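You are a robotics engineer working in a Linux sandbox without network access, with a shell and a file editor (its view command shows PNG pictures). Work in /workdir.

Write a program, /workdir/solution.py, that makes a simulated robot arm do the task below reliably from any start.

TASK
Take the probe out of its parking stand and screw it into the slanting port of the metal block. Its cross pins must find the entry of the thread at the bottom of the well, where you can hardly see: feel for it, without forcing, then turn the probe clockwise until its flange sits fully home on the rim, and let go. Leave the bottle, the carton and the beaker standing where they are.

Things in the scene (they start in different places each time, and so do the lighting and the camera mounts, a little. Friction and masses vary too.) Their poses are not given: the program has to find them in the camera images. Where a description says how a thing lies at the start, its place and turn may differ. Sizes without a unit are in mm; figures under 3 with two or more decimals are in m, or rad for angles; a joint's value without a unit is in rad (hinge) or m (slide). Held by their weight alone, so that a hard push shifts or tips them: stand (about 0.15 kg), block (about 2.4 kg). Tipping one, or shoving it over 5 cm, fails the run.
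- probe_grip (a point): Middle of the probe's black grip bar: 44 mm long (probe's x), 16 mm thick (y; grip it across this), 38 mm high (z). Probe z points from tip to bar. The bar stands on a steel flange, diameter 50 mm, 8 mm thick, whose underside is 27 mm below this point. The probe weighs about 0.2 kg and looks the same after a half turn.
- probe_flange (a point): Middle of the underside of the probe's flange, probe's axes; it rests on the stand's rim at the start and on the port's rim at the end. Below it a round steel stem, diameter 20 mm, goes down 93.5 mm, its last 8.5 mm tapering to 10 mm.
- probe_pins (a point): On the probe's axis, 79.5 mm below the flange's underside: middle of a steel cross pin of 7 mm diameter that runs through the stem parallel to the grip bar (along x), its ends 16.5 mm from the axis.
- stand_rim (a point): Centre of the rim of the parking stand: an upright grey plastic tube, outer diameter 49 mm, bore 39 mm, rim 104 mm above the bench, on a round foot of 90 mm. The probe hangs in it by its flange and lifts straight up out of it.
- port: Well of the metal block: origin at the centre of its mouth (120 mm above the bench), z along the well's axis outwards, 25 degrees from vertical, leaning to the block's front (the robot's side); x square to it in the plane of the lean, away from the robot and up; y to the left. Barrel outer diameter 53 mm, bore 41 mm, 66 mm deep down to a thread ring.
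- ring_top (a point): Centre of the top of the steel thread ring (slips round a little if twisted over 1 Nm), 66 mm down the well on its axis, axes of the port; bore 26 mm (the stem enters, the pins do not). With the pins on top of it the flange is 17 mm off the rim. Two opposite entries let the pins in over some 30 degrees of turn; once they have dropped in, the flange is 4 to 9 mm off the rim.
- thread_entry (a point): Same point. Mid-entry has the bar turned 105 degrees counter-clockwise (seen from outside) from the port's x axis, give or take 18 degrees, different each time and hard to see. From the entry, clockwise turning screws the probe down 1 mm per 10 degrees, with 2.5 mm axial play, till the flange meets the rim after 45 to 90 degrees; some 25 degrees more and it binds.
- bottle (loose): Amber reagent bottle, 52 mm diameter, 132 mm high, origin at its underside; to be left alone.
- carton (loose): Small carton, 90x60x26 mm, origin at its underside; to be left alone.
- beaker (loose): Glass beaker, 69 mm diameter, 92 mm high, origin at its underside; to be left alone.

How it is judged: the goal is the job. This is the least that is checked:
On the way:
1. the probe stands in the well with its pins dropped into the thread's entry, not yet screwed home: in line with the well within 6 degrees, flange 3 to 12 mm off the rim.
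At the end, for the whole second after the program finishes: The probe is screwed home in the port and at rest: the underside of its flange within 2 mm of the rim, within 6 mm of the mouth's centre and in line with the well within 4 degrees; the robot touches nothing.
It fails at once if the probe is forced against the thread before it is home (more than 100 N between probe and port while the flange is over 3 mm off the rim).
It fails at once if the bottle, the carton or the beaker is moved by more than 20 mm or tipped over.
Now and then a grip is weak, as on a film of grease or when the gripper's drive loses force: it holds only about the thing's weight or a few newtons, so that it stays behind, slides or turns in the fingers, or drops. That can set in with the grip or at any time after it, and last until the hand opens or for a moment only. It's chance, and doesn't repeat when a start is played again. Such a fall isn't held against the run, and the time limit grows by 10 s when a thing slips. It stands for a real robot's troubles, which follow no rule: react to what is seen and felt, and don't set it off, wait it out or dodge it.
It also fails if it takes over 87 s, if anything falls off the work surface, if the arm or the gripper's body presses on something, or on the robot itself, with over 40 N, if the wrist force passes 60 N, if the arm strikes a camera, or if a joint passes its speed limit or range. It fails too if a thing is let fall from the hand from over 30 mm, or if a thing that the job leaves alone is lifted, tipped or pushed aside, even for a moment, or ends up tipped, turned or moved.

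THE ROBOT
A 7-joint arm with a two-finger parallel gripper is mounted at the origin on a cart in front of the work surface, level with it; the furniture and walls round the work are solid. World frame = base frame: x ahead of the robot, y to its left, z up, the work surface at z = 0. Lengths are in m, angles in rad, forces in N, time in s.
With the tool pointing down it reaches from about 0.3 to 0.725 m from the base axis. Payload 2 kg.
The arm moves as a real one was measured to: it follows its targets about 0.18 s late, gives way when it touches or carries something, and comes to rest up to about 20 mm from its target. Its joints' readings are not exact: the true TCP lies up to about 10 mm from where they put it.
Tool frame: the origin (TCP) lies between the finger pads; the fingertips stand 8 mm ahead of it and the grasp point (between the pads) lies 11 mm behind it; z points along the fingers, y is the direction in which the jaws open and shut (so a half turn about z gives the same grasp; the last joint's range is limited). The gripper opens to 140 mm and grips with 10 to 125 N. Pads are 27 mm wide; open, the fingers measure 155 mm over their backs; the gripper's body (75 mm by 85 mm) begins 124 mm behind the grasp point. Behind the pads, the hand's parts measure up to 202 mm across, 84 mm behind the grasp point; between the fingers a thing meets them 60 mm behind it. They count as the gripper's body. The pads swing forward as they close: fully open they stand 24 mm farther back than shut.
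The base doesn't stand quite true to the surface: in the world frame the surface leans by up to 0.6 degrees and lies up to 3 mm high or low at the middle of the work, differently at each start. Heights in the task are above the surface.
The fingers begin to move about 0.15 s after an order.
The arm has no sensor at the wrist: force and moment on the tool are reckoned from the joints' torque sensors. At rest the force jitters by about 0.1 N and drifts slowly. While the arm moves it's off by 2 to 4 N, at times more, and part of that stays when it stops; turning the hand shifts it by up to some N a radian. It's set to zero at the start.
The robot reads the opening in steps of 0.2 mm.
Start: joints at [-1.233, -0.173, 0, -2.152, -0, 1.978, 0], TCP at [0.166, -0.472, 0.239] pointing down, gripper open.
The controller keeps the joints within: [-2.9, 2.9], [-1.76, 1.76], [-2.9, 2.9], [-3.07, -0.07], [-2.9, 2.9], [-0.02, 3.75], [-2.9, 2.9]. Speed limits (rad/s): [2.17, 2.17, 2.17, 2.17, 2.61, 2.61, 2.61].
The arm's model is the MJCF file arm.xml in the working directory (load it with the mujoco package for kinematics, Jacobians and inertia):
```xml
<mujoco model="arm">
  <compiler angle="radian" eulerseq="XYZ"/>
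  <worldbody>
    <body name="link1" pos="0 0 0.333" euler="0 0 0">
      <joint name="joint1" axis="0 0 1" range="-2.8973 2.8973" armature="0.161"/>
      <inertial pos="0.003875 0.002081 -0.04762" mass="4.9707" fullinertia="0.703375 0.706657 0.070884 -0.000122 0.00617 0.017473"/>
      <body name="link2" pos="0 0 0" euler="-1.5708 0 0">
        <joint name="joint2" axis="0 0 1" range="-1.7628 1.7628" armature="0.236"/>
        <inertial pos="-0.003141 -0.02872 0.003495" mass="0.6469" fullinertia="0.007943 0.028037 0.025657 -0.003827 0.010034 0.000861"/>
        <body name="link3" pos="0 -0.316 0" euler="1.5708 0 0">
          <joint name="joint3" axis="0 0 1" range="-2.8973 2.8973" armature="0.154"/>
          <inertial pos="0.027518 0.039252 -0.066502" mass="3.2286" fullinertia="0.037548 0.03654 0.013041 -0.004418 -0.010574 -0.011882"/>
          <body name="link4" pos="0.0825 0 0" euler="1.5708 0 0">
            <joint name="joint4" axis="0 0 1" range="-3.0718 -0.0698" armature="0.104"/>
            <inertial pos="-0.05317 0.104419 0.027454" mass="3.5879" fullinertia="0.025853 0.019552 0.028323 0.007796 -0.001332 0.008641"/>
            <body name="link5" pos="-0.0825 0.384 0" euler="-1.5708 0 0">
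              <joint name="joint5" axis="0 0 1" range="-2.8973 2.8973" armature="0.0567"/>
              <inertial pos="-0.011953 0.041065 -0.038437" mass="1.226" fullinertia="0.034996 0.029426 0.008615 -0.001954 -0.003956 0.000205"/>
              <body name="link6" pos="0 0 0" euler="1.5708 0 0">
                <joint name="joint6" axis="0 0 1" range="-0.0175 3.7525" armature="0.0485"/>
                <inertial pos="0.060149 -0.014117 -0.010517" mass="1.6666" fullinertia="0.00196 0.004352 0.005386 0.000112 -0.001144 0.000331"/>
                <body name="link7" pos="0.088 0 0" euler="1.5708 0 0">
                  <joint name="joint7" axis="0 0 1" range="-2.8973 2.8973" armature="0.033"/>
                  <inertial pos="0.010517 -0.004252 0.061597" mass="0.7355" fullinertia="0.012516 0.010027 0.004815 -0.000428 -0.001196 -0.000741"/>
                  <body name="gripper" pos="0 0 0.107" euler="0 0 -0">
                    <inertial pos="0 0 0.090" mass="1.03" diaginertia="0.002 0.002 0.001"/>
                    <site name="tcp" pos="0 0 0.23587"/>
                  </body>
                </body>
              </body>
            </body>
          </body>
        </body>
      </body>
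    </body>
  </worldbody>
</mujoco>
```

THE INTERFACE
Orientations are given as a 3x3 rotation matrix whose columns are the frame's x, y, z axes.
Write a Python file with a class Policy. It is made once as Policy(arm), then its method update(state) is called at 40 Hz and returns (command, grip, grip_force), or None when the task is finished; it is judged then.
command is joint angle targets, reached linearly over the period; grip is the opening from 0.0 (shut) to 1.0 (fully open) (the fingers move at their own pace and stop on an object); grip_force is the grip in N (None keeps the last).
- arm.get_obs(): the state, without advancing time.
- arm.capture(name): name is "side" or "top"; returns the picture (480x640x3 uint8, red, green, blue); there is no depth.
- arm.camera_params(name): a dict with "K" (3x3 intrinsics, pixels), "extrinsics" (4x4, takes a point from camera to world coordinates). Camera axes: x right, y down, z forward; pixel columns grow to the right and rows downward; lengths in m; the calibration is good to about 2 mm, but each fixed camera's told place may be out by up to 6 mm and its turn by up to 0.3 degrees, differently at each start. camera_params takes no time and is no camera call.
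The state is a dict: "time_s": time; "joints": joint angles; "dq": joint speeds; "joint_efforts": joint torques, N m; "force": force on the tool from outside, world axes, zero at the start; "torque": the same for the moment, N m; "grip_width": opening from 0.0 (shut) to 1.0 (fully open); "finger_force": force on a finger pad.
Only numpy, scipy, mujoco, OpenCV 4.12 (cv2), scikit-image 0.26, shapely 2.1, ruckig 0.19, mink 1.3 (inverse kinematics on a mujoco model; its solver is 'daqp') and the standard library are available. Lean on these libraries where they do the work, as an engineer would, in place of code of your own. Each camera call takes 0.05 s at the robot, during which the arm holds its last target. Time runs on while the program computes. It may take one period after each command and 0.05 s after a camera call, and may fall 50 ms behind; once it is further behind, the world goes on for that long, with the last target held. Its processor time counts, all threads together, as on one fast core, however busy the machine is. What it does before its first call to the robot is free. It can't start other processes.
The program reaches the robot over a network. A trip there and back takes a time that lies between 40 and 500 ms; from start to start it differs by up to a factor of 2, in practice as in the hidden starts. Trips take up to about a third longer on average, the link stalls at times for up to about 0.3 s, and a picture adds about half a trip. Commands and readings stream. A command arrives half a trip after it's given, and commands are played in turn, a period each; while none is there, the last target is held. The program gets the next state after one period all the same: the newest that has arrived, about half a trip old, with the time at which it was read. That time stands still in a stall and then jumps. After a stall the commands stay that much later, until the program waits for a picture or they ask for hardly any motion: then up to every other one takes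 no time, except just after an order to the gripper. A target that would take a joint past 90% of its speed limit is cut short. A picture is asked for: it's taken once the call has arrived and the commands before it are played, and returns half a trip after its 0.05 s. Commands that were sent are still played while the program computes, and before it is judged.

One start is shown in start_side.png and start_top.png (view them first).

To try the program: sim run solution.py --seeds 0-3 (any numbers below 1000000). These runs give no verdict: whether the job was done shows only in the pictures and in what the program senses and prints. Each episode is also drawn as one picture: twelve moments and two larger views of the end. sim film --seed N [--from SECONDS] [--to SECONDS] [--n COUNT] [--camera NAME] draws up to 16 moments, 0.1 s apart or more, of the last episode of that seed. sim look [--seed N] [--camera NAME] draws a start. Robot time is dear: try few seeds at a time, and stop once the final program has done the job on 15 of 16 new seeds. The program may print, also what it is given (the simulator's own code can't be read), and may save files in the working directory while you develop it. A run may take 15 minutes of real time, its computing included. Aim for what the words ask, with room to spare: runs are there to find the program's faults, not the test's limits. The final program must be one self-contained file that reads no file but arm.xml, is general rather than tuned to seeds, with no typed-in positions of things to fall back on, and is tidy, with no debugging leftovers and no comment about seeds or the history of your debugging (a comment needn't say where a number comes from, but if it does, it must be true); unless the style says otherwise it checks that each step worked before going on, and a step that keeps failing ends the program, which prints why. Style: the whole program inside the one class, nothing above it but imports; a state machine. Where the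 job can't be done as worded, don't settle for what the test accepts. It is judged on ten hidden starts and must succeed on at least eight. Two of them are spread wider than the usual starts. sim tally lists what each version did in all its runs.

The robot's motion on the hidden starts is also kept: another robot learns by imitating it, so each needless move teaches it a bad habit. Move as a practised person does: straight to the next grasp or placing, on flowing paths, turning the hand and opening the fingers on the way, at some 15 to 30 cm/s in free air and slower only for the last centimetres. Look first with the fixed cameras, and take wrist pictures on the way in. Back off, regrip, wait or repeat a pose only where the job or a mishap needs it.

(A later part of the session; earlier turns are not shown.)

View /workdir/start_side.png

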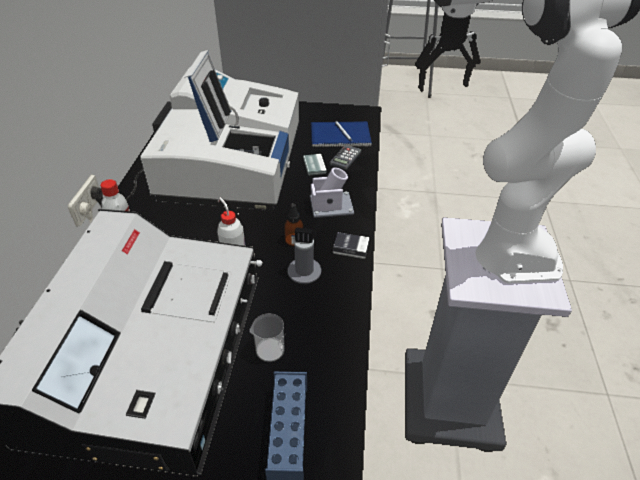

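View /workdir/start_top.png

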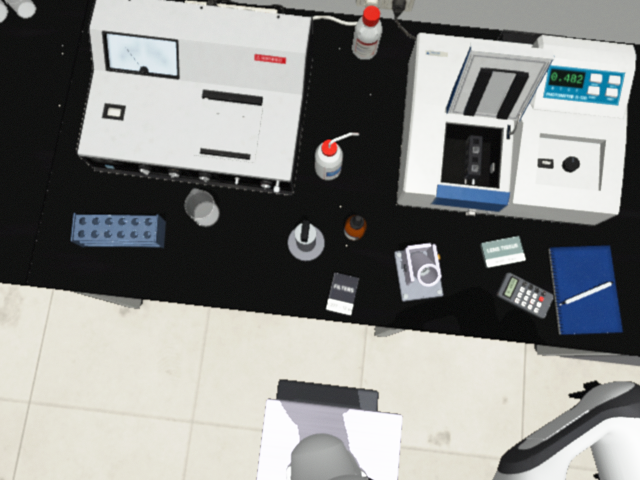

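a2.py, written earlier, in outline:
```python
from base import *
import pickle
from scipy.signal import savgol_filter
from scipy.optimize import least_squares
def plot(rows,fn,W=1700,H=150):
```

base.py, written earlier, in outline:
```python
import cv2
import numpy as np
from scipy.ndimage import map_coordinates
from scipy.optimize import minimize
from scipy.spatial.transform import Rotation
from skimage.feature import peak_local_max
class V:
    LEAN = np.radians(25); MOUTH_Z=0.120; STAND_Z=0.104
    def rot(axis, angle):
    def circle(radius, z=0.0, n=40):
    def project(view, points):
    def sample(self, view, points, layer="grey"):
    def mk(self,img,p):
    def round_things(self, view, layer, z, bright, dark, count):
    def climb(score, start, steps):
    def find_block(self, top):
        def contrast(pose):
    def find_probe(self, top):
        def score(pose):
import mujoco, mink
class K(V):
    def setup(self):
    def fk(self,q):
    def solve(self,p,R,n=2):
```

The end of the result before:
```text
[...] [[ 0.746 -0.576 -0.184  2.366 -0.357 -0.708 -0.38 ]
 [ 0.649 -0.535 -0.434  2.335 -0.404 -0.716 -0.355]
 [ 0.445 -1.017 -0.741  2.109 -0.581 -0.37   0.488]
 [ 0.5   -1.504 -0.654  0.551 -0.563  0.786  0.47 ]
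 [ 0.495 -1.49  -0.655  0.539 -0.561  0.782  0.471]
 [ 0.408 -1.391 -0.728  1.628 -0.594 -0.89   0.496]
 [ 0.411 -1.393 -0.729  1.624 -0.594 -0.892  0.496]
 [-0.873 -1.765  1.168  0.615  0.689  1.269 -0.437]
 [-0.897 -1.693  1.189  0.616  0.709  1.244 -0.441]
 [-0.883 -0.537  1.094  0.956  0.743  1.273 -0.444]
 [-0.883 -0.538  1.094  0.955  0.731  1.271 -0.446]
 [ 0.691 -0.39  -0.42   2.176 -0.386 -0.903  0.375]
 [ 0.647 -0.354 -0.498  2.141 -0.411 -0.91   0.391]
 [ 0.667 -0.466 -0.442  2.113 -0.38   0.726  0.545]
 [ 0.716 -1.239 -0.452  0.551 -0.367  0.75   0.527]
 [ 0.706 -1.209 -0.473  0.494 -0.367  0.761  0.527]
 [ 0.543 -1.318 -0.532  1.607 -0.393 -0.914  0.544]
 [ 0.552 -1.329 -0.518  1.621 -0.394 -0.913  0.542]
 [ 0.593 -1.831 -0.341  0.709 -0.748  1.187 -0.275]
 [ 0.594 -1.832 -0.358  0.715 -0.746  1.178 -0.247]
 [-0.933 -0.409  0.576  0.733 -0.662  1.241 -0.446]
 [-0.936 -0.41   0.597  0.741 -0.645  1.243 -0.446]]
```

```bash
cd /workdir; cp base.py e2.py; cat >> e2.py <<'E'
import pickle
class Policy(K):
    def __init__(s,arm):
        s.arm=arm;s.setup();s.g=None;s.log=[];s.pics={};s.grip=1.;s.slide=np.zeros(7);s.trim=np.zeros(7);s.hist=[];s.load=2.5;s.push=0;s.integ=True;s.tag=''
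    def snap(s,n):
        s.pics[n]={c:s.arm.capture(c) for c in('top','side')};s.pics[n]['q']=s.arm.get_obs()['joints']
    def move(s,*legs,blend=.6):
        pts=[s.x]+[np.array(l[0]) for l in legs]
        ts=np.cumsum([0]+[max(np.linalg.norm((b-a)[:3])/l[1],abs(b-a)[3:].max()/1.4,.025) for a,b,l in zip(pts,pts[1:],legs)])
        w=np.hanning(int(blend*40)+2);w/=w.sum();t=np.arange(-len(w)+2,int(ts[-1]*40)+len(w)+1)/40
        for x in np.array([np.convolve(np.interp(t,ts,c),w,'valid') for c in np.array(pts).T]).T: s.x=x;yield
    def wait(s,T):
        for _ in range(int(T*40)):yield
    def run(s):
        s.ik.update(s.st['joints']);p,R=s.fk(s.st['joints']);s.snap('start');s.hist=[s.st['joints']]*40
        s.cp={c:s.arm.camera_params(c) for c in('top','side')}
        top=s.mk(s.pics['start']['top'],s.cp['top']);b,_=s.find_block(top);pr,_=s.find_probe(top)
        s.id='%d'%abs(b[1]*1e4)
        s.x=np.r_[p,b[2],0,np.arctan2(R[1,0],R[0,0])-b[2]];s.grip=.42
        at=lambda z:[*pr[:2],z,b[2],0,pr[2]-b[2]]
        s.tag='app';yield from s.move((at(.22),.28),(at(.17),.12),(at(.135),.05))
        s.grip=.16;s.tag='nar';yield from s.wait(.3)
        s.integ=False;s.tag='touch';yield from s.move((at(.108),.04),blend=.3)
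        yield from s.wait(.3);s.grip=0;s.tag='close';yield from s.wait(1.);s.snap('grasp')
        s.load=4.5;s.tag='lift'
        R=s.hand(b[2],s.LEAN,0);m=np.r_[b[:2],.12];turn=np.radians(145 if b[1]>0 else -35)
        ax=lambda h:[*(m-R[:,2]*h),b[2],s.LEAN,turn]
        for i,_ in enumerate(s.move((at(.275),.18),(ax(.17),.26),(ax(.138),.08))):
            s.integ=i>40;yield
        s.tag='hov';yield from s.wait(1.5);s.snap('hov')
    def update(s,st):
        s.st=st
        if s.g is None:s.g=s.run()
        try: next(s.g)
        except StopIteration:
            pickle.dump((s.log,s.pics,s.cp),open('data/e2_%s.pkl'%s.id,'wb'));return None
        q=s.solve(s.x[:3],s.hand(*s.x[3:]))
        s.slide=np.clip(s.slide+(q-s.hist[-1])/.004,-1,1);s.hist.append(q)
        H=np.array(s.hist[-29:-17]);e=H-st['joints'];e=e[np.argmin((e**2).sum(1))]
        if s.integ: s.trim+=e*.025*1.0/(1+(np.linalg.norm(H[-1]-H[0])/.1)**2)
        p,R=s.fk(q);mujoco.mj_comPos(s.model,s.data);J=np.zeros((6,7));mujoco.mj_jacBody(s.model,s.data,J[:3],J[3:],s.model.body('gripper').id)
        Kp=J.T@np.diag([500]*3+[15]*3)@J+np.diag([40,30,50,25,35,25,10])
        F=np.array([0,0,s.load]);W=np.r_[F,np.cross(R[:,2]*.26,[0,0,s.load-2.5])]
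        c=q+s.trim+np.linalg.solve(Kp,.85*s.slide*[.7,.65,.8,.85,.65,.95,.47]+J.T@W)
        s.log.append((st,q,st['joints']+e,s.tag,s.trim.copy()));return c,s.grip,80
E
sim run e2.py --seeds 0-3; cat > a5.py <<'E'
from a2 import *
import glob
o=[]
for n,f in enumerate(sorted(glob.glob('data/e2_*'))):
    log,pics,cp=pickle.load(open(f,'rb'));print(f)
    for i in range(60,len(log),10):
        st,q,qd,tag,trim=log[i];p,R=k.fk(qd);p2,R2=k.fk(st['joints'])
        if n<2 or tag in('close','hov'):print(i,tag,(p2*1e3).round(),((p2-p)*1e3).round(1),((p2-p+.11*(R2-R)[:,2])*1e3).round(1),(trim*1e3).round(),st['force'].round(1),round(st['grip_width']*140,1),round(st['finger_force'],1))
    for n,c in(('start','side'),('grasp','side'),('hov','top'),('hov','side')):
        p,R=k.fk(pics[n if n!='start' else 'grasp']['q']);p=p+R[:,2]*(.08 if n=='hov' else .008)
        v=k.mk(pics[n][c],cp[c]);uv=k.project(v,p);u,w=uv.astype(int)
        im=cv2.resize(pics[n][c][w-50:w+50,u-50:u+50],None,fx=4,fy=4,interpolation=cv2.INTER_CUBIC)
        im=(255*(im/255)**.6).astype(np.uint8);cv2.circle(im,(202,202),2,(255,0,0),-1);o.append(im)
cv2.imwrite('pics/fit.png',np.vstack([np.hstack(o[i*4:i*4+4]) for i in range(4)])[...,::-1])
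E
python a5.py
```

View /workdir/pics/fit.png

```text
seed 0: ran (16.54 s, 0.08 s of it while the program computed)
  peaks (forces smoothed over 0.04 s; joint_speed as a share of its limit): {'wrist_N': 14.2, 'joint_speed': 0.36}
seed 1: ran (16.24 s, 0.09 s of it while the program computed)
  peaks (forces smoothed over 0.04 s; joint_speed as a share of its limit): {'wrist_N': 15.21, 'joint_speed': 0.47}
seed 2: ran (16.26 s, 0.09 s of it while the program computed)
  peaks (forces smoothed over 0.04 s; joint_speed as a share of its limit): {'wrist_N': 13.1, 'joint_speed': 0.37}
seed 3: ran (14.76 s, 0.09 s of it while the program computed)
  peaks (forces smoothed over 0.04 s; joint_speed as a share of its limit): {'wrist_N': 10.78, 'joint_speed': 0.34}
seed 0 drawn, picture: /workdir/pics/film_22_0.png
seed 1 drawn, picture: /workdir/pics/film_22_1.png
seed 2 drawn, picture: /workdir/pics/film_22_2.png
seed 3 drawn, picture: /workdir/pics/film_22_3.png
4 run
data/e2_1227.pkl
60 app [ 252. -291.  234.] [10.2  4.   1.2] [9.2 4.6 1.2] [-4. -3. -1. -2. -0. -1.  2.] [-3.2 -0.6 -2. ] 58.8 0.0
70 app [ 277. -227.  232.] [7.5 3.3 0.7] [6.7 3.5 0.7] [-4. -4. -1. -3. -0. -1.  1.] [-3.  -0.7 -0.5] 58.8 0.0
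80 app [ 304. -160.  231.] [ 4.3 -0.3  0.6] [ 4.2 -0.7  0.6] [-4. -5. -1. -3. -0. -1.  1.] [-5.5 -2.1 -1. ] 58.8 0.0
90 app [330. -95. 230.] [2.1 0.1 1.3] [ 2.5 -0.5  1.3] [-5. -5. -1. -4.  0. -1.  1.] [-4.8 -1.5 -1.3] 58.8 0.0
100 app [354. -31. 228.] [1.3 6.9 0.6] [3.2 6.4 0.6] [-5. -5. -1. -3.  0. -1.  1.] [-7.3 -2.5 -0.9] 58.8 0.0
110 app [380.  34. 228.] [-0.8  7.5  1.7] [1.8 7.6 1.7] [-5. -4. -2. -3. -0. -2.  0.] [-7.2 -2.2 -1.6] 58.8 0.0
120 app [406.  97. 227.] [ 0.6 12.5  2.4] [ 3.3 13.2  2.4] [-6. -3. -2. -2. -0. -2.  0.] [-8.  -4.8 -0.7] 58.8 0.0
130 app [433. 160. 226.] [-0.4 11.3  2.8] [ 1.8 12.3  2.8] [-7. -2. -2. -2. -0. -3.  0.] [-7.7 -3.6 -1.1] 58.8 0.0
140 app [460. 223. 225.] [-0.5  9.7  2.7] [ 1.3 10.8  2.8] [-7. -2. -2. -1. -0. -4.  0.] [-9.2 -5.9 -2.7] 58.8 0.0
150 app [486. 280. 219.] [ 1.  10.4 -1.1] [ 2.5 11.6 -1.1] [-8. -2. -2. -1. -0. -4.  1.] [-7.9 -5.6  0.3] 58.8 0.0
160 app [498. 301. 195.] [-2.2 -3.6  6.5] [-1.7 -2.9  6.5] [-8. -1. -2.  1. -1. -5.  0.] [-7.9 -5.7 -0.7] 58.8 0.0
170 app [504. 301. 172.] [ 3.2 -3.7  0.4] [ 3.3 -3.4  0.4] [-7.  0. -2.  1. -1. -6.  0.] [-7.5 -6.2 -0.4] 58.8 0.0
180 app [504. 301. 155.] [ 3.3 -4.2  0.5] [ 3.2 -4.   0.5] [-5.  0. -1.  1. -1. -5.  0.] [-8.1 -6.1  0. ] 58.8 0.0
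190 app [503. 301. 144.] [ 2.5 -3.4  0.2] [ 2.5 -3.2  0.2] [-4.  0. -1.  1. -2. -6.  1.] [-8.  -6.6  0.2] 58.8 0.0
200 nar [502. 302. 135.] [ 1.6 -2.7 -0.2] [ 1.5 -2.6 -0.2] [-3.  0. -0.  1. -2. -6.  1.] [-7.2 -6.1 -0.3] 58.8 0.0
210 touch [501. 303. 134.] [ 1.  -1.9 -0.7] [ 0.9 -1.8 -0.7] [-3.  0.  0.  1. -3. -6.  1.] [-6.9 -6.3 -0.7] 44.8 0.0
220 touch [501. 303. 134.] [ 1.  -1.6 -0.6] [ 0.9 -1.5 -0.6] [-3.  0.  0.  1. -3. -6.  1.] [-6.5 -6.7 -0.7] 22.5 0.2
230 touch [502. 303. 133.] [ 1.1 -1.5  0.2] [ 1.2 -1.3  0.2] [-3.  0.  0.  1. -3. -6.  1.] [-6.8 -6.4  0.1] 22.5 0.1
240 touch [502. 304. 127.] [ 1.7 -1.3  1.5] [ 2.1 -1.   1.5] [-3.  0.  0.  1. -3. -6.  1.] [-8.  -5.   0.2] 22.5 0.1
250 touch [502. 304. 127.] [ 2.  -1.2  5.1] [ 2.5 -0.9  5.1] [-3.  0.  0.  1. -3. -6.  1.] [-11.   -6.9  10.4] 22.5 5.7
260 close [502. 304. 127.] [ 1.9 -1.2 15. ] [ 2.5 -0.9 15. ] [-3.  0.  0.  1. -3. -6.  1.] [-11.4  -7.1  11.6] 22.5 6.3
270 close [502. 304. 127.] [ 2.  -1.2 18.5] [ 2.5 -1.  18.5] [-3.  0.  0.  1. -3. -6.  1.] [-11.3  -7.1  11.6] 22.5 6.3
280 close [504. 304. 127.] [ 4.  -1.2 18.9] [ 5.2 -0.9 18.9] [-3.  0.  0.  1. -3. -6.  1.] [-11.3  -6.9  12.1] 13.7 80.2
290 close [504. 304. 127.] [ 4.  -1.2 19. ] [ 5.2 -0.9 19. ] [-3.  0.  0.  1. -3. -6.  1.] [-11.2  -6.8  12. ] 13.7 80.2
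300 lift [504. 304. 127.] [ 4.  -1.2 19. ] [ 5.2 -0.9 19. ] [-3.  0.  0.  1. -3. -6.  1.] [-11.2  -6.9  12. ] 13.7 80.2
310 lift [504. 304. 127.] [ 4.  -1.2 19. ] [ 5.2 -0.9 19. ] [-3.  0.  0.  1. -3. -6.  1.] [-11.2  -6.9  12. ] 13.7 80.2
320 lift [504. 304. 127.] [ 4.  -1.2 17.3] [ 5.2 -0.9 17.3] [-3.  0.  0.  1. -3. -6.  1.] [-10.8  -6.7   9.7] 13.7 80.0
330 lift [504. 303. 128.] [ 3.2 -1.7  4.5] [ 4.  -1.5  4.5] [-3.  0.  0.  1. -3. -6.  1.] [-7.7 -5.5 -4.1] 13.7 77.5
340 lift [501. 303. 146.] [ 1.1 -2.1 -5.2] [ 0.3 -3.  -5.2] [-3. -0.  0.  0. -3. -5.  1.] [-7.2 -6.4 -5.9] 13.7 77.5
350 lift [502. 303. 199.] [ 1.3 -1.9 -5.8] [ 0.8 -2.7 -5.7] [-3. -1.  0. -0. -2. -5.  1.] [-7.3 -4.3 -4. ] 13.7 77.5
360 lift [500. 301. 245.] [ 0.1 -2.9  0.5] [-0.  -3.3  0.5] [-3. -2.  1. -0. -2. -5.  1.] [-7.5 -5.2 -2.2] 13.7 77.6
370 lift [504. 283. 269.] [ 6.8 -1.1 -1.6] [ 8.1 -1.3 -1.5] [-3. -2.  1.  0. -2. -6.  1.] [-6.8 -2.4 -3.6] 13.7 77.6
380 lift [502. 218. 275.] [14.4 -7.1  0.5] [15.2 -8.   0.6] [-3. -2.  1. -0. -2. -6.  0.] [-7.4 -3.3 -4.2] 13.7 77.5
390 lift [490. 150. 276.] [ 11.7 -17.4   1.1] [ 12.7 -18.5   1.3] [-3. -3.  1. -1. -1. -6. -0.] [-6.6 -1.6 -5.2] 13.7 77.5
400 lift [477.  87. 275.] [  8.8 -16.6   0.9] [  9.3 -17.3   1. ] [-2. -3.  2. -1. -1. -6. -0.] [-4.1 -0.9 -3.9] 13.7 77.5
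410 lift [463.  17. 274.] [  6.5 -15.5   0.1] [  6.6 -16.    0.1] [-2. -3.  2. -1. -1. -7. -0.] [-4.7 -0.7 -4.7] 13.7 77.5
420 lift [450. -45. 274.] [  4.4 -13.7  -0.7] [  4.4 -13.9  -0.7] [-1. -4.  2. -2. -1. -7. -0.] [-3.5  1.3 -4.3] 13.7 77.5
430 lift [439. -98. 270.] [ 1.5 -6.1 -1.7] [ 1.1 -6.  -1.9] [-0. -5.  3. -2. -1. -7.  0.] [-1.7 -0.3 -3. ] 13.7 77.6
440 hov [ 439. -109.  257.] [-1.4 -2.2 -2.1] [-1.5 -2.6 -2.1] [-0. -5.  3. -2. -0. -7.  2.] [-2.1  0.8 -3.4] 13.7 77.6
450 hov [ 444. -107.  244.] [-2.2  1.7 -3.1] [-2.5  1.4 -3.2] [-0. -4.  3. -1.  1. -8.  2.] [-1.4 -0.1 -3. ] 13.7 77.6
460 hov [ 444. -107.  242.] [-2.4  1.5 -3. ] [-2.9  1.4 -3.2] [-1. -3.  2.  1.  1. -8.  2.] [-1.4  0.1 -2.6] 13.7 77.6
470 hov [ 445. -107.  242.] [-2.4  1.5 -2.9] [-2.9  1.4 -3.1] [-2. -3.  2.  3.  3. -8.  2.] [-1.9  0.1 -2.6] 13.7 77.5
480 hov [ 445. -108.  242.] [-2.3  1.2 -2.8] [-2.7  1.1 -2.9] [-3. -2.  2.  5.  4. -8.  1.] [-1.6 -0.  -2.8] 13.7 77.5
490 hov [ 445. -108.  243.] [-2.   0.9 -2.5] [-2.3  0.8 -2.6] [-4. -1.  3.  7.  6. -8.  0.] [-2.2  0.4 -2.7] 13.7 77.5
data/e2_1250.pkl
60 app [ 309. -355.  229.] [ 2.7 -4.1 -0.3] [ 2.4 -4.3 -0.3] [-3. -5. -1. -4.  0. -2. -0.] [-0.1  1.7 -0.9] 58.8 0.0
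70 app [ 359. -308.  228.] [-1.  -2.7  1.6] [-0.8 -3.3  1.6] [-3. -6. -1. -4.  0. -2. -0.] [-0.1  1.8 -1. ] 58.8 0.0
80 app [ 408. -259.  225.] [0.2 5.2 1. ] [1.  4.4 1. ] [-3. -5. -1. -4.  1. -3. -1.] [0.2 1.9 0.4] 58.8 0.0
90 app [ 452. -220.  219.] [ 4.5 10.7 -0.9] [ 5.8 10.2 -0.9] [-4. -4. -1. -2.  0. -4. -1.] [2.4 3.3 1.4] 58.8 0.0
100 app [ 470. -209.  196.] [-0.8  1.5  3.6] [0.3 1.1 3.6] [-4. -1. -2.  0.  0. -5. -1.] [1.7 3.7 1.9] 58.8 0.0
110 app [ 470. -214.  169.] [-0.8 -3.5  0.9] [-0.3 -3.7  0.9] [-3. -0. -2.  1.  0. -5. -2.] [ 2.4  3.9 -1.1] 58.8 0.0
120 app [ 470. -214.  155.] [-1.  -3.7  0.8] [-0.7 -3.8  0.8] [-2.  0. -1.  1. -0. -6. -2.] [1.7 4.1 0.4] 58.8 0.0
130 nar [ 470. -214.  144.] [-0.9 -3.2  1.4] [-0.7 -3.3  1.4] [-2.  0. -1.  1. -0. -6. -2.] [ 1.5  3.6 -0.6] 58.8 0.0
140 touch [ 470. -213.  136.] [-1.1 -2.5  0.1] [-1.1 -2.6  0.1] [-1.  1.  0.  1.  0. -6. -2.] [ 0.5  3.2 -1. ] 58.8 0.0
150 touch [ 470. -213.  135.] [-0.8 -1.8 -0.4] [-0.9 -1.8 -0.4] [-1.  1.  0.  1.  0. -6. -2.] [ 0.4  2.9 -0.9] 52.9 0.0
160 touch [ 470. -212.  135.] [-0.7 -1.6 -0.3] [-0.8 -1.7 -0.3] [-1.  1.  0.  1.  0. -6. -2.] [ 0.6  2.8 -0.7] 22.5 0.0
170 touch [ 470. -212.  133.] [-0.4 -1.4  0.8] [-0.4 -1.6  0.8] [-1.  1.  0.  1.  0. -6. -2.] [0.9 3.5 0.6] 22.5 0.0
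180 touch [ 470. -212.  124.] [-0.6 -1.3  0.4] [-0.5 -1.5  0.4] [-1.  1.  0.  1.  0. -6. -2.] [0.9 2.8 1.6] 22.5 0.0
190 touch [ 470. -212.  123.] [-0.4 -1.7  4.1] [-0.2 -2.   4.1] [-1.  1.  0.  1.  0. -6. -2.] [-1.9  4.2 10.7] 22.5 4.7
200 close [ 470. -212.  123.] [-0.4 -1.7 13.3] [-0.2 -2.  13.4] [-1.  1.  0.  1.  0. -6. -2.] [-2.4  4.4 12.1] 22.5 5.4
210 close [ 470. -212.  123.] [-0.4 -1.7 14.6] [-0.2 -2.  14.6] [-1.  1.  0.  1.  0. -6. -2.] [-2.3  4.5 12.1] 22.5 5.4
220 close [ 471. -214.  123.] [-0.1 -3.3 15. ] [ 0.3 -4.  15. ] [-1.  1.  0.  1.  0. -6. -2.] [-3.1  4.8 12.6] 13.7 79.0
230 close [ 471. -214.  123.] [-0.1 -3.3 15. ] [ 0.3 -4.  15. ] [-1.  1.  0.  1.  0. -6. -2.] [-3.   4.8 12.7] 13.7 79.0
240 lift [ 471. -214.  123.] [-0.1 -3.3 15. ] [ 0.3 -4.  15. ] [-1.  1.  0.  1.  0. -6. -2.] [-3.   4.8 12.7] 13.7 79.0
250 lift [ 471. -214.  123.] [-0.1 -3.3 15. ] [ 0.3 -4.  15. ] [-1.  1.  0.  1.  0. -6. -2.] [-3.2  4.8 12.6] 13.7 79.0
260 lift [ 471. -214.  123.] [-0.1 -3.3  9.7] [ 0.3 -4.   9.7] [-1.  1.  0.  1.  0. -6. -2.] [-1.6  4.   7.5] 13.7 78.6
270 lift [ 469. -213.  127.] [-1.7 -2.5 -3.1] [-2.3 -2.7 -3.1] [-1.  1.  0.  1.  0. -6. -2.] [ 1.   3.8 -3.7] 13.7 77.3
280 lift [ 470. -214.  162.] [-0.9 -2.9 -6.6] [-2.4 -2.8 -6.6] [-1. -0.  0.  0.  0. -6. -2.] [ 1.9  1.7 -4.3] 13.7 77.4
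290 lift [ 469. -213.  211.] [-1.7 -2.8 -2.4] [-2.7 -2.9 -2.4] [-1. -1.  1.  0.  1. -6. -2.] [ 1.5  3.5 -3.7] 13.7 77.4
300 lift [ 468. -212.  254.] [-1.9 -2.9 -1.9] [-2.4 -3.4 -1.9] [-2. -2.  1.  0.  1. -6. -2.] [ 2.2  2.7 -1.7] 13.7 77.5
310 lift [ 470. -195.  273.] [ 5.7 -5.6 -1.7] [ 5.6 -5.8 -1.7] [-2. -2.  1.  0.  2. -6. -1.] [ 0.3  2.  -0.6] 13.7 77.4
320 lift [ 462. -161.  275.] [ 7.8 -1.3 -0. ] [ 7.2 -1.1 -0. ] [-2. -2.  1. -0.  2. -6. -1.] [ 2.1  3.7 -1.5] 13.7 77.5
330 lift [ 451. -126.  275.] [6.7 0.  0. ] [ 5.8  0.3 -0. ] [-2. -3.  1. -1.  2. -6. -1.] [ 1.6  4.2 -1.5] 13.7 77.5
340 lift [439. -93. 275.] [5.2 0.4 0.1] [ 4.1  0.6 -0.1] [-2. -3.  1. -1.  2. -6. -1.] [ 0.6  7.2 -1. ] 13.7 77.5
350 lift [428. -59. 274.] [ 3.7  4.2 -0.3] [ 2.8  4.8 -0.5] [-2. -4.  1. -2.  1. -6. -0.] [-1.   5.9 -1.5] 13.7 77.5
360 lift [416. -23. 274.] [ 2.8  3.1 -0.9] [ 1.5  3.4 -1.2] [-2. -4.  1. -2.  1. -6.  0.] [-1.6  7.7 -2.1] 13.7 77.4
370 lift [405.   6. 273.] [ 1.8  2.7 -1.3] [ 0.4  2.6 -1.7] [-2. -4.  1. -2.  1. -5.  1.] [-3.7  5.3 -2.7] 13.7 77.4
380 lift [393.  41. 272.] [ 1.1  1.  -1.8] [-0.5  0.4 -2.4] [-2. -5.  1. -3.  1. -5.  1.] [-3.8  4.9 -2.7] 13.7 77.4
390 lift [384.  69. 272.] [-0.2  2.6 -2.3] [-1.4  1.7 -2.8] [-2. -6.  1. -3.  1. -5.  1.] [-5.1  4.9 -4.2] 13.7 77.4
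400 lift [373. 103. 268.] [-0.9  2.7 -3.8] [-1.8  2.2 -4.2] [-3. -6.  1. -3.  2. -5.  1.] [-6.4  2.6 -2.8] 13.7 77.4
410 hov [375. 112. 256.] [-2.5  0.8 -2.2] [-3.1  1.1 -2.4] [-4. -7.  1. -3.  2. -5. -1.] [-7.1  4.1 -2.3] 13.7 77.4
420 hov [379. 114. 244.] [-3.3  1.6 -4.7] [-4.  2. -5.] [-5. -6.  2. -1.  2. -4. -4.] [-7.2  4.  -1.2] 13.7 77.4
430 hov [380. 114. 242.] [-3.7  1.6 -3.3] [-4.6  1.9 -3.6] [-6. -5.  3.  0.  2. -4. -8.] [-8.   4.5 -0.6] 13.7 77.4
440 hov [381. 113. 242.] [-2.9  0.1 -2.8] [-3.6  0.3 -3.1] [ -8.  -4.   4.   2.   2.  -2. -11.] [-7.5  4.5 -1.3] 13.7 77.4
450 hov [382. 112. 243.] [-2.  -0.8 -2.4] [-2.5 -0.6 -2.6] [ -9.  -3.   6.   3.   3.  -1. -12.] [-7.5  4.9 -1.5] 13.7 77.4
460 hov [382. 111. 243.] [-1.3 -1.3 -1.9] [-1.6 -1.1 -2. ] [-10.  -2.   8.   4.   3.  -1. -11.] [-7.4  5.  -1.4] 13.7 77.4
data/e2_1664.pkl
260 close [447. 286. 123.] [ 1.8 -0.7 14.6] [ 2.4 -0.5 14.6] [-3.  1. -0.  1. -0. -6. -1.] [-4.1 -0.5 11.1] 22.5 5.3
270 close [448. 286. 123.] [ 3.3 -0.8 15.4] [ 4.4 -0.6 15.4] [-3.  1. -0.  1. -0. -6. -1.] [-5.   0.2 14.3] 13.7 80.6
280 close [448. 286. 123.] [ 3.3 -0.8 15.4] [ 4.4 -0.5 15.4] [-3.  1. -0.  1. -0. -6. -1.] [-5.  -0.7 11.9] 13.7 80.0
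290 close [448. 286. 123.] [ 3.3 -0.8 15.4] [ 4.4 -0.5 15.4] [-3.  1. -0.  1. -0. -6. -1.] [-5.  -0.7 11.9] 13.7 80.0
440 hov [ 438. -153.  256.] [-1.4  0.4 -0.7] [-1.   0.3 -0.5] [-0. -4.  4. -2.  2. -8.  2.] [ 0.  -0.8 -0.8] 13.7 78.6
450 hov [ 443. -152.  244.] [-1.   2.9 -2.1] [-1.2  3.  -2.2] [-1. -3.  3. -0.  2. -8.  2.] [-0.6 -0.9 -0.7] 13.7 78.6
460 hov [ 443. -152.  243.] [-1.5  2.3 -2.4] [-1.9  2.4 -2.6] [-1. -2.  3.  1.  2. -8.  2.] [-0.7 -0.9 -0.2] 13.7 78.6
470 hov [ 443. -153.  243.] [-1.6  2.1 -2.4] [-1.9  2.2 -2.5] [-2. -1.  2.  3.  3. -8.  2.] [-0.9 -0.9 -0.3] 13.7 78.6
480 hov [ 443. -153.  243.] [-1.7  1.6 -2.4] [-2.   1.7 -2.5] [-3. -0.  3.  5.  4. -9.  1.] [-1.2 -1.  -0.2] 13.7 78.6
490 hov [ 443. -154.  243.] [-1.8  1.2 -2.3] [-2.1  1.3 -2.5] [-4.  0.  3.  6.  5. -9.  1.] [-0.5 -0.7 -0.8] 13.7 78.6
data/e2_2375.pkl
200 close [ 435. -145.  118.] [ 0.7 -1.9  6.6] [ 1.3 -2.3  6.6] [ -3.   0.   0.  -0.   0.  -4. -10.] [-3.9  1.1  5.8] 22.5 3.9
210 close [ 435. -145.  118.] [ 0.7 -1.9 10.1] [ 1.3 -2.3 10.1] [ -3.   0.   0.  -0.   0.  -4. -10.] [-3.9  1.   5.8] 22.5 3.9
220 close [ 437. -146.  119.] [ 2.1 -2.6 10.6] [ 3.2 -3.3 10.6] [ -3.   0.   0.  -0.   0.  -4. -10.] [-4.2  2.4  6.8] 13.7 79.0
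230 close [ 437. -146.  119.] [ 2.1 -2.7 10.6] [ 3.2 -3.3 10.6] [ -3.   0.   0.  -0.   0.  -4. -10.] [-4.1  2.4  6.8] 13.7 79.0
390 hov [350. 234. 255.] [-2.8 -0.9 -0.8] [-3.1 -0.6 -1. ] [-4. -4.  0. -2.  1. -4. -9.] [-1.  -2.3 -3.1] 13.7 77.9
400 hov [356. 233. 242.] [-2.1 -1.5 -3.6] [-3.  -1.7 -4. ] [-5. -3.  1. -1.  1. -4. -9.] [-1.6 -2.9 -3.9] 13.7 77.9
410 hov [356. 234. 242.] [-2.2 -1.3 -2.9] [-3.  -1.4 -3.2] [-6. -3.  3.  0.  0. -3. -9.] [-2.  -2.9 -4. ] 13.7 77.9
420 hov [356. 234. 242.] [-1.9 -1.  -2.6] [-2.6 -1.1 -3. ] [ -8.  -3.   5.   1.  -0.  -2. -10.] [-2.  -2.9 -4.4] 13.7 77.9
430 hov [357. 234. 243.] [-1.6 -0.7 -2.3] [-2.2 -0.7 -2.6] [ -9.  -2.   6.   2.  -0.  -2. -10.] [-1.9 -2.9 -4.7] 13.7 77.9
440 hov [357. 235. 243.] [-1.3 -0.4 -2.1] [-1.8 -0.2 -2.3] [-10.  -2.   8.   3.  -0.  -2. -10.] [-1.9 -3.1 -4.5] 13.7 77.9
```

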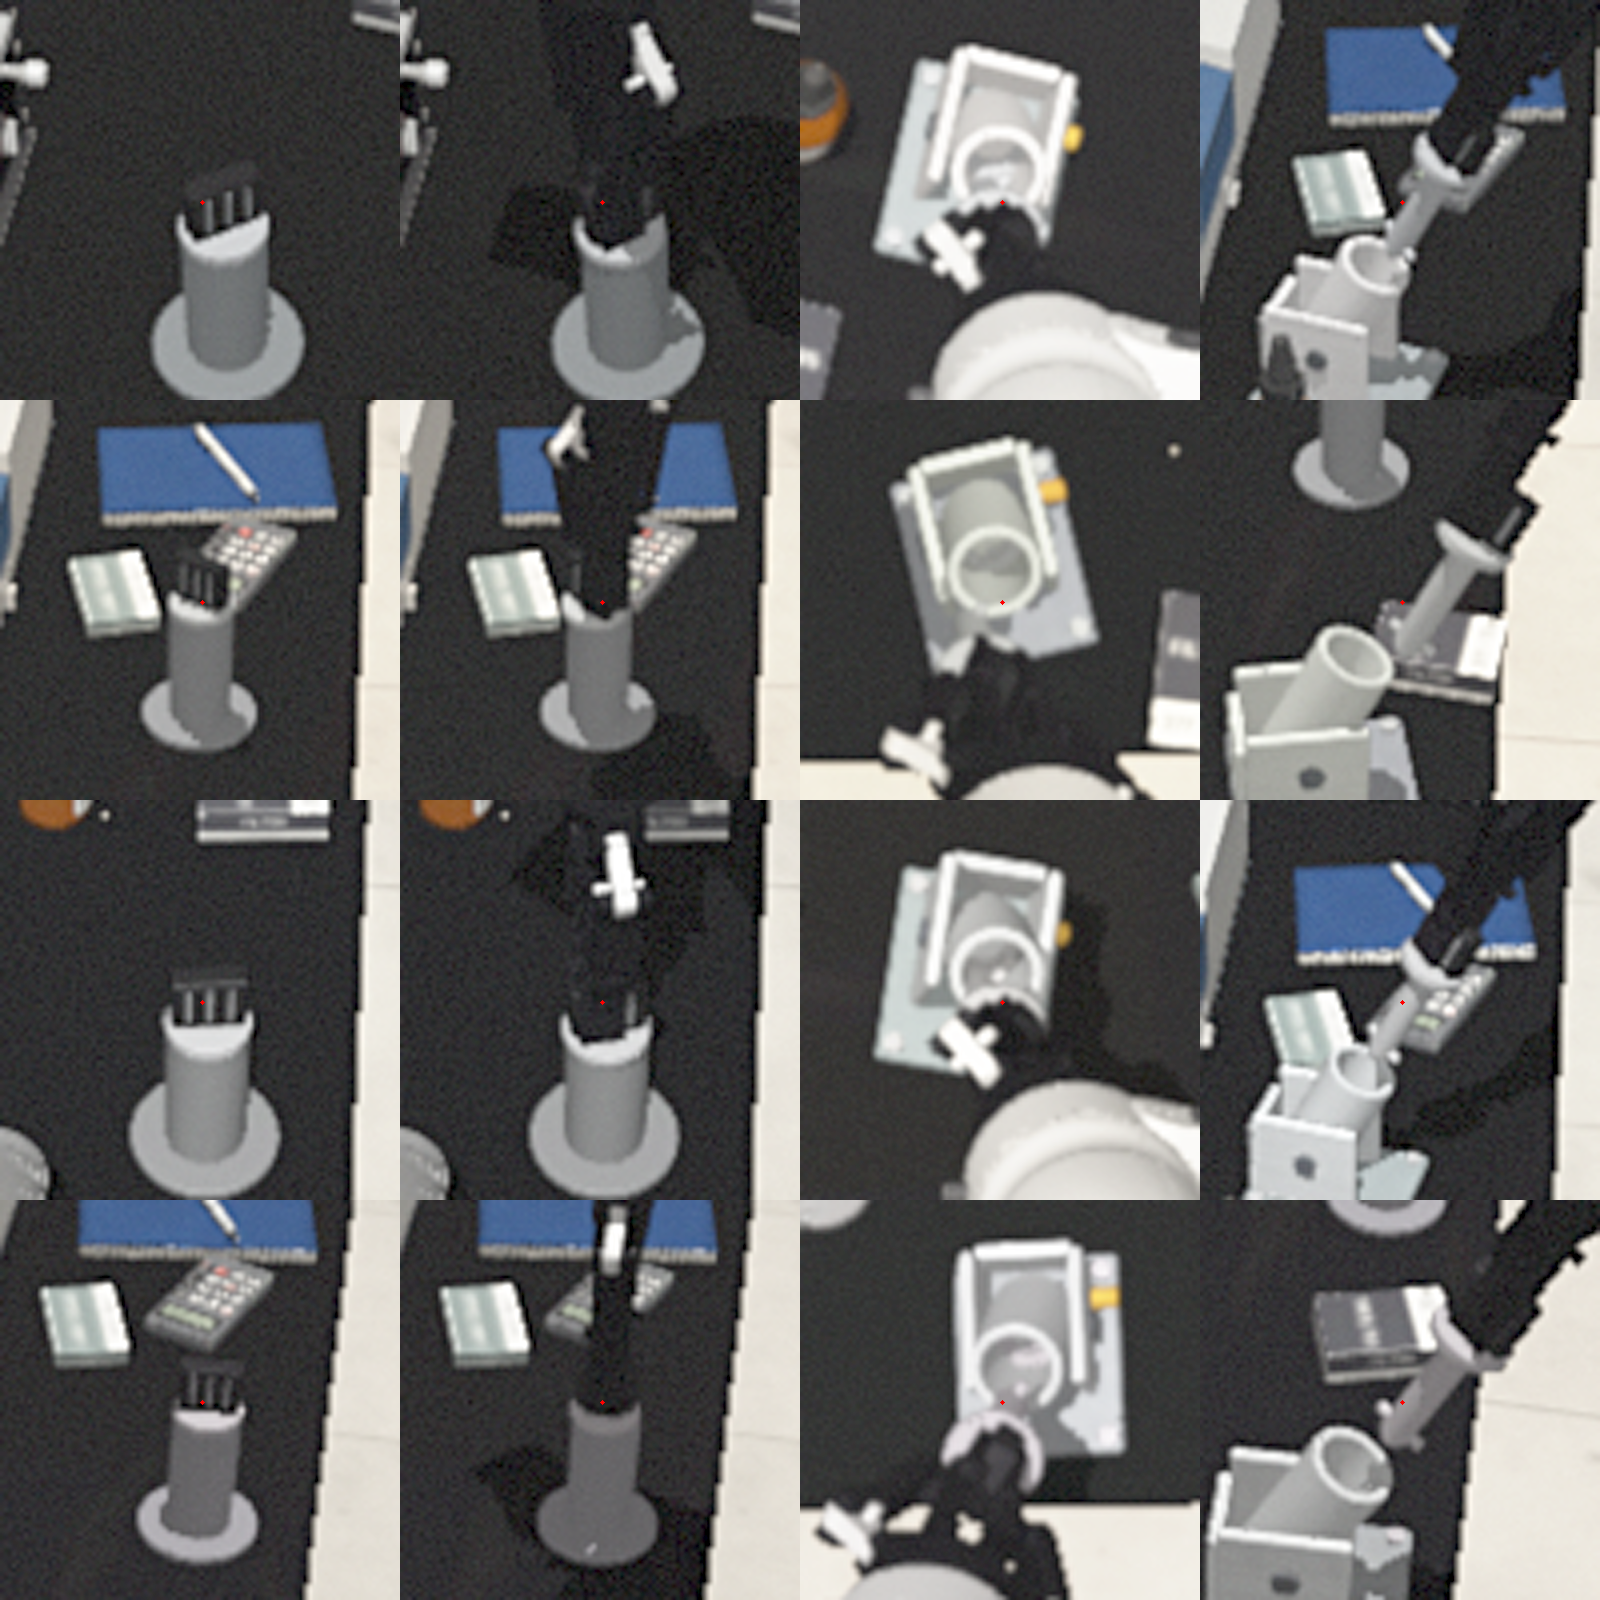

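```bash
cd /workdir; cat > held.py <<'E'
from base import *
class H(K):
    def mk(self,img,p):
        v=super().mk(img,p);v['rgb']=img.astype(np.float32);return v
    def match_side(self, side, mouth, port):
        rings = np.stack([self.circle(r) for r in (0.0235, 0.018, 0.029)]) @ port.T + mouth
        across = np.linalg.svd([mouth - side["eye"]])[2][1:]
        def score(shift):
            grey = self.sample(side, rings + shift @ across)
            return np.tanh((grey[0] - grey[1:]) / 60).mean()
        span = np.arange(-0.024, 0.025, 0.002)
        shift, quality = self.climb(score, max((np.array([a, b]) for a in span for b in span), key=score), np.full(2, 0.001))
        return shift @ across, quality
    @staticmethod
    def slab(x, y, z):
        return np.array([[x, y, z], [x, -y, z], [-x, y, z], [-x, -y, z]])
    def fit_held(self, views, backs, flange, axes, slack=0.004):
        c, slab = self.circle, self.slab
        pin = c(0.0035, 0, 8)[:, [2, 0, 1]] - [0, 0, 0.0795]
        parts = [(1, 0, np.vstack([c(0.01, 0, 16), c(0.01, -0.085, 16), c(0.005, -0.0935, 8)])),
                 (1, 0, np.vstack([pin + [0.0165, 0, 0], pin - [0.0165, 0, 0]])),
                 (1, 0, np.vstack([c(0.025, 0, 24), c(0.025, 0.008, 24)])),
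                 (2, 0, np.vstack([slab(0.022, 0.008, 0.008), slab(0.022, 0.008, 0.046)])),
                 (2, 1, np.vstack([slab(0.0135, 0.015, 0.008), slab(0.0135, 0.015, 0.07)])),
                 (0, 1, np.vstack([slab(0.016, 0.022, 0.06), slab(0.02, 0.066, 0.115), slab(0.038, 0.06, 0.16)]))]
        zoom, half = 3, 48
        patches = []
        for view, back in zip(views, backs):
            centre = np.rint(self.project(view, flange - 0.03 * axes[:, 2]))
            now, before = (cv2.resize(cv2.getRectSubPix(v["rgb"], (2 * half + 1,) * 2, tuple(centre)), None, fx=zoom, fy=zoom) for v in (view, back))
            grey = now.mean(2)
            shade = np.clip((now * before).sum(2) / ((before ** 2).sum(2) + 1), 0.45, 1)[..., None]
            change = np.linalg.norm(now - before, axis=2)
            change = change / np.maximum(cv2.dilate(change, np.ones((9, 9))), 25)
            change *= 0.5 + 0.5 * np.clip(np.linalg.norm(now - shade * before, axis=2) / 8, 0, 1)
            light = np.clip((grey - 25) / np.maximum(cv2.dilate(grey, np.ones((7, 7))) - 50, 25), 0, 1)
            gains = [np.zeros_like(grey), light * (change - 0.3) - (1 - light) * 0.7, (1 - light) * 0.3 - light*0.7]
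            patches.append((view, centre - half - 0.5, np.float32(gains)))
        def score(x):
            total = 0
            self.dbg=[]
            frames = [(axes @ self.rot("y", x[3]), flange + x[:3]), (axes, flange + x[:3] + x[4] * axes[:, 0])]
            for view, corner, gains in patches:
                labels = np.zeros(gains.shape[1:], np.uint8)
                for label, frame, points in parts:
                    uv = (self.project(view, points @ frames[frame][0].T + frames[frame][1]) - corner) * zoom - 0.5
                    cv2.fillConvexPoly(labels, cv2.convexHull(np.int32(uv * 16)), label, shift=4)
                total += sum(np.vdot(gains[k], labels == k) for k in (1, 2))/zoom**2
                self.dbg.append((labels,gains,corner,total))
            return total - 4 * np.log1p((x[2] / slack) ** 2) - 4 * np.log1p((x[3] / 0.02) ** 2)
        across = np.linalg.svd([flange - views[0]["eye"]])[2][1:]
        span = np.arange(-0.024, 0.025, 0.006)
        x = max((np.array([a, b, 0, 0, 0]) for a in span for b in span), key=score)
        for size in (1,.5):
            x, s = self.climb(score, x, size*np.array([0.004, 0.004, 0.004, 0.04, 0.004]))
        score(x)
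        return x,s
if __name__=='__main__':
  import glob,pickle,time
  k=H();k.setup();o=[]
  for f in sorted(glob.glob('data/e2_*')):
    log,pics,cp=pickle.load(open(f,'rb'));C=('side','top')
    B=[k.mk(pics['start'][c],cp[c]) for c in C];Vw=[k.mk(pics['hov'][c],cp[c]) for c in C]
    b,_=k.find_block(B[1]);port=k.rot('z',b[2])@k.rot('y',-k.LEAN);m=np.r_[b[:2],.12]
    dl,qq=k.match_side(B[0],m,port);B[0]['eye']=Vw[0]['eye']=B[0]['eye']-dl
    dz=k.fk(pics['grasp']['q'])[0][2]-.12
    p,R=k.fk(pics['hov']['q']);A=R@np.diag([1,-1,-1]);t=time.process_time()
    x,s=k.fit_held(Vw,B,p-A[:,2]*.016-[0,0,dz],A);print((dl*1e3).round(1),qq,dz,(x*1e3).round(1),s,k.dbg[0][3],time.process_time()-t)
    for v,(l,g,c,_) in zip(Vw,k.dbg):
        im=cv2.resize(cv2.getRectSubPix(v['rgb'],(97,97),tuple(c+48.5)),None,fx=3,fy=3).astype(np.uint8)
        for a in(im,cv2.cvtColor(np.uint8(g[1]*170+128),cv2.COLOR_GRAY2RGB)):
            a=cv2.resize(a,None,fx=2,fy=2)
            for j,col in((1,(255,0,0)),(2,(0,255,0))):cv2.drawContours(a,cv2.findContours(cv2.resize(np.uint8(l==j),None,fx=2,fy=2),1,1)[0],-1,col)
            o.append(a[80:-80,80:-80])
  cv2.imwrite('pics/fit.png',np.vstack([np.hstack(o[i*4:i*4+4]) for i in range(4)])[...,::-1])
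  for i in range(16):
    d=pickle.load(open(f'data/s{i}.pkl','rb'));b,_=k.find_block(k.mk(d['top'],d['top_p']));dl,qq=k.match_side(k.mk(d['side'],d['side_p']),np.r_[b[:2],.12],k.rot('z',b[2])@k.rot('y',-k.LEAN));print(i,(dl*1e3).round(1),round(qq,2))
E
OMP_NUM_THREADS=1 python held.py
```

View /workdir/pics/fit.png

```text
[-4.9  4.2 -6.3] 0.7894749045372009 0.006941172229309345 [ 0.2 -1.4 -0.7 10.6  5.9] 99.93567808311391 101.03725 0.06959148700000001
[ 3.9 -4.3  4.7] 0.7381539344787598 0.0029952327015786984 [-17.3  14.4  -2.3 -15.   -9.5] 206.7650389083449 170.34564 0.078689479
[ 4.9  6.5 -8.2] 0.633156418800354 0.0033673587963717055 [ 0.5 -0.1 -1.1  2.   4. ] 59.12360484631711 59.46308 0.065578193
[ 0.8  2.2 -2. ] 0.8935173153877258 -0.0013983826644601849 [ -6.   -2.    0.7 -29.6   3.4] 227.79828154693448 203.68579 0.068257275
0 [-4.9  4.2 -6.3] 0.79
1 [ 3.9 -4.3  4.7] 0.74
2 [ 4.9  6.6 -8.3] 0.63
3 [ 0.8  2.2 -2. ] 0.89
4 [ 9.6  0.9 -0. ] 0.76
5 [ 2.3  0.9 -0.5] 0.96
6 [-0.2  1.  -1.3] 0.7
7 [-0.4 -0.4  0.4] 0.95
8 [-0.7 -4.1  5.5] 0.73
9 [-3.9  6.7 -7. ] 0.86
10 [ 2.4  3.2 -4.1] 0.64
11 [19.8  1.   0.2] 0.52
12 [ 2.8 -1.2  2. ] 0.93
13 [-7.1 -2.5  1.8] 0.9
14 [ 6.7 -1.7  2.1] 0.89
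15 [-2.7  2.6 -3.7] 0.85
```

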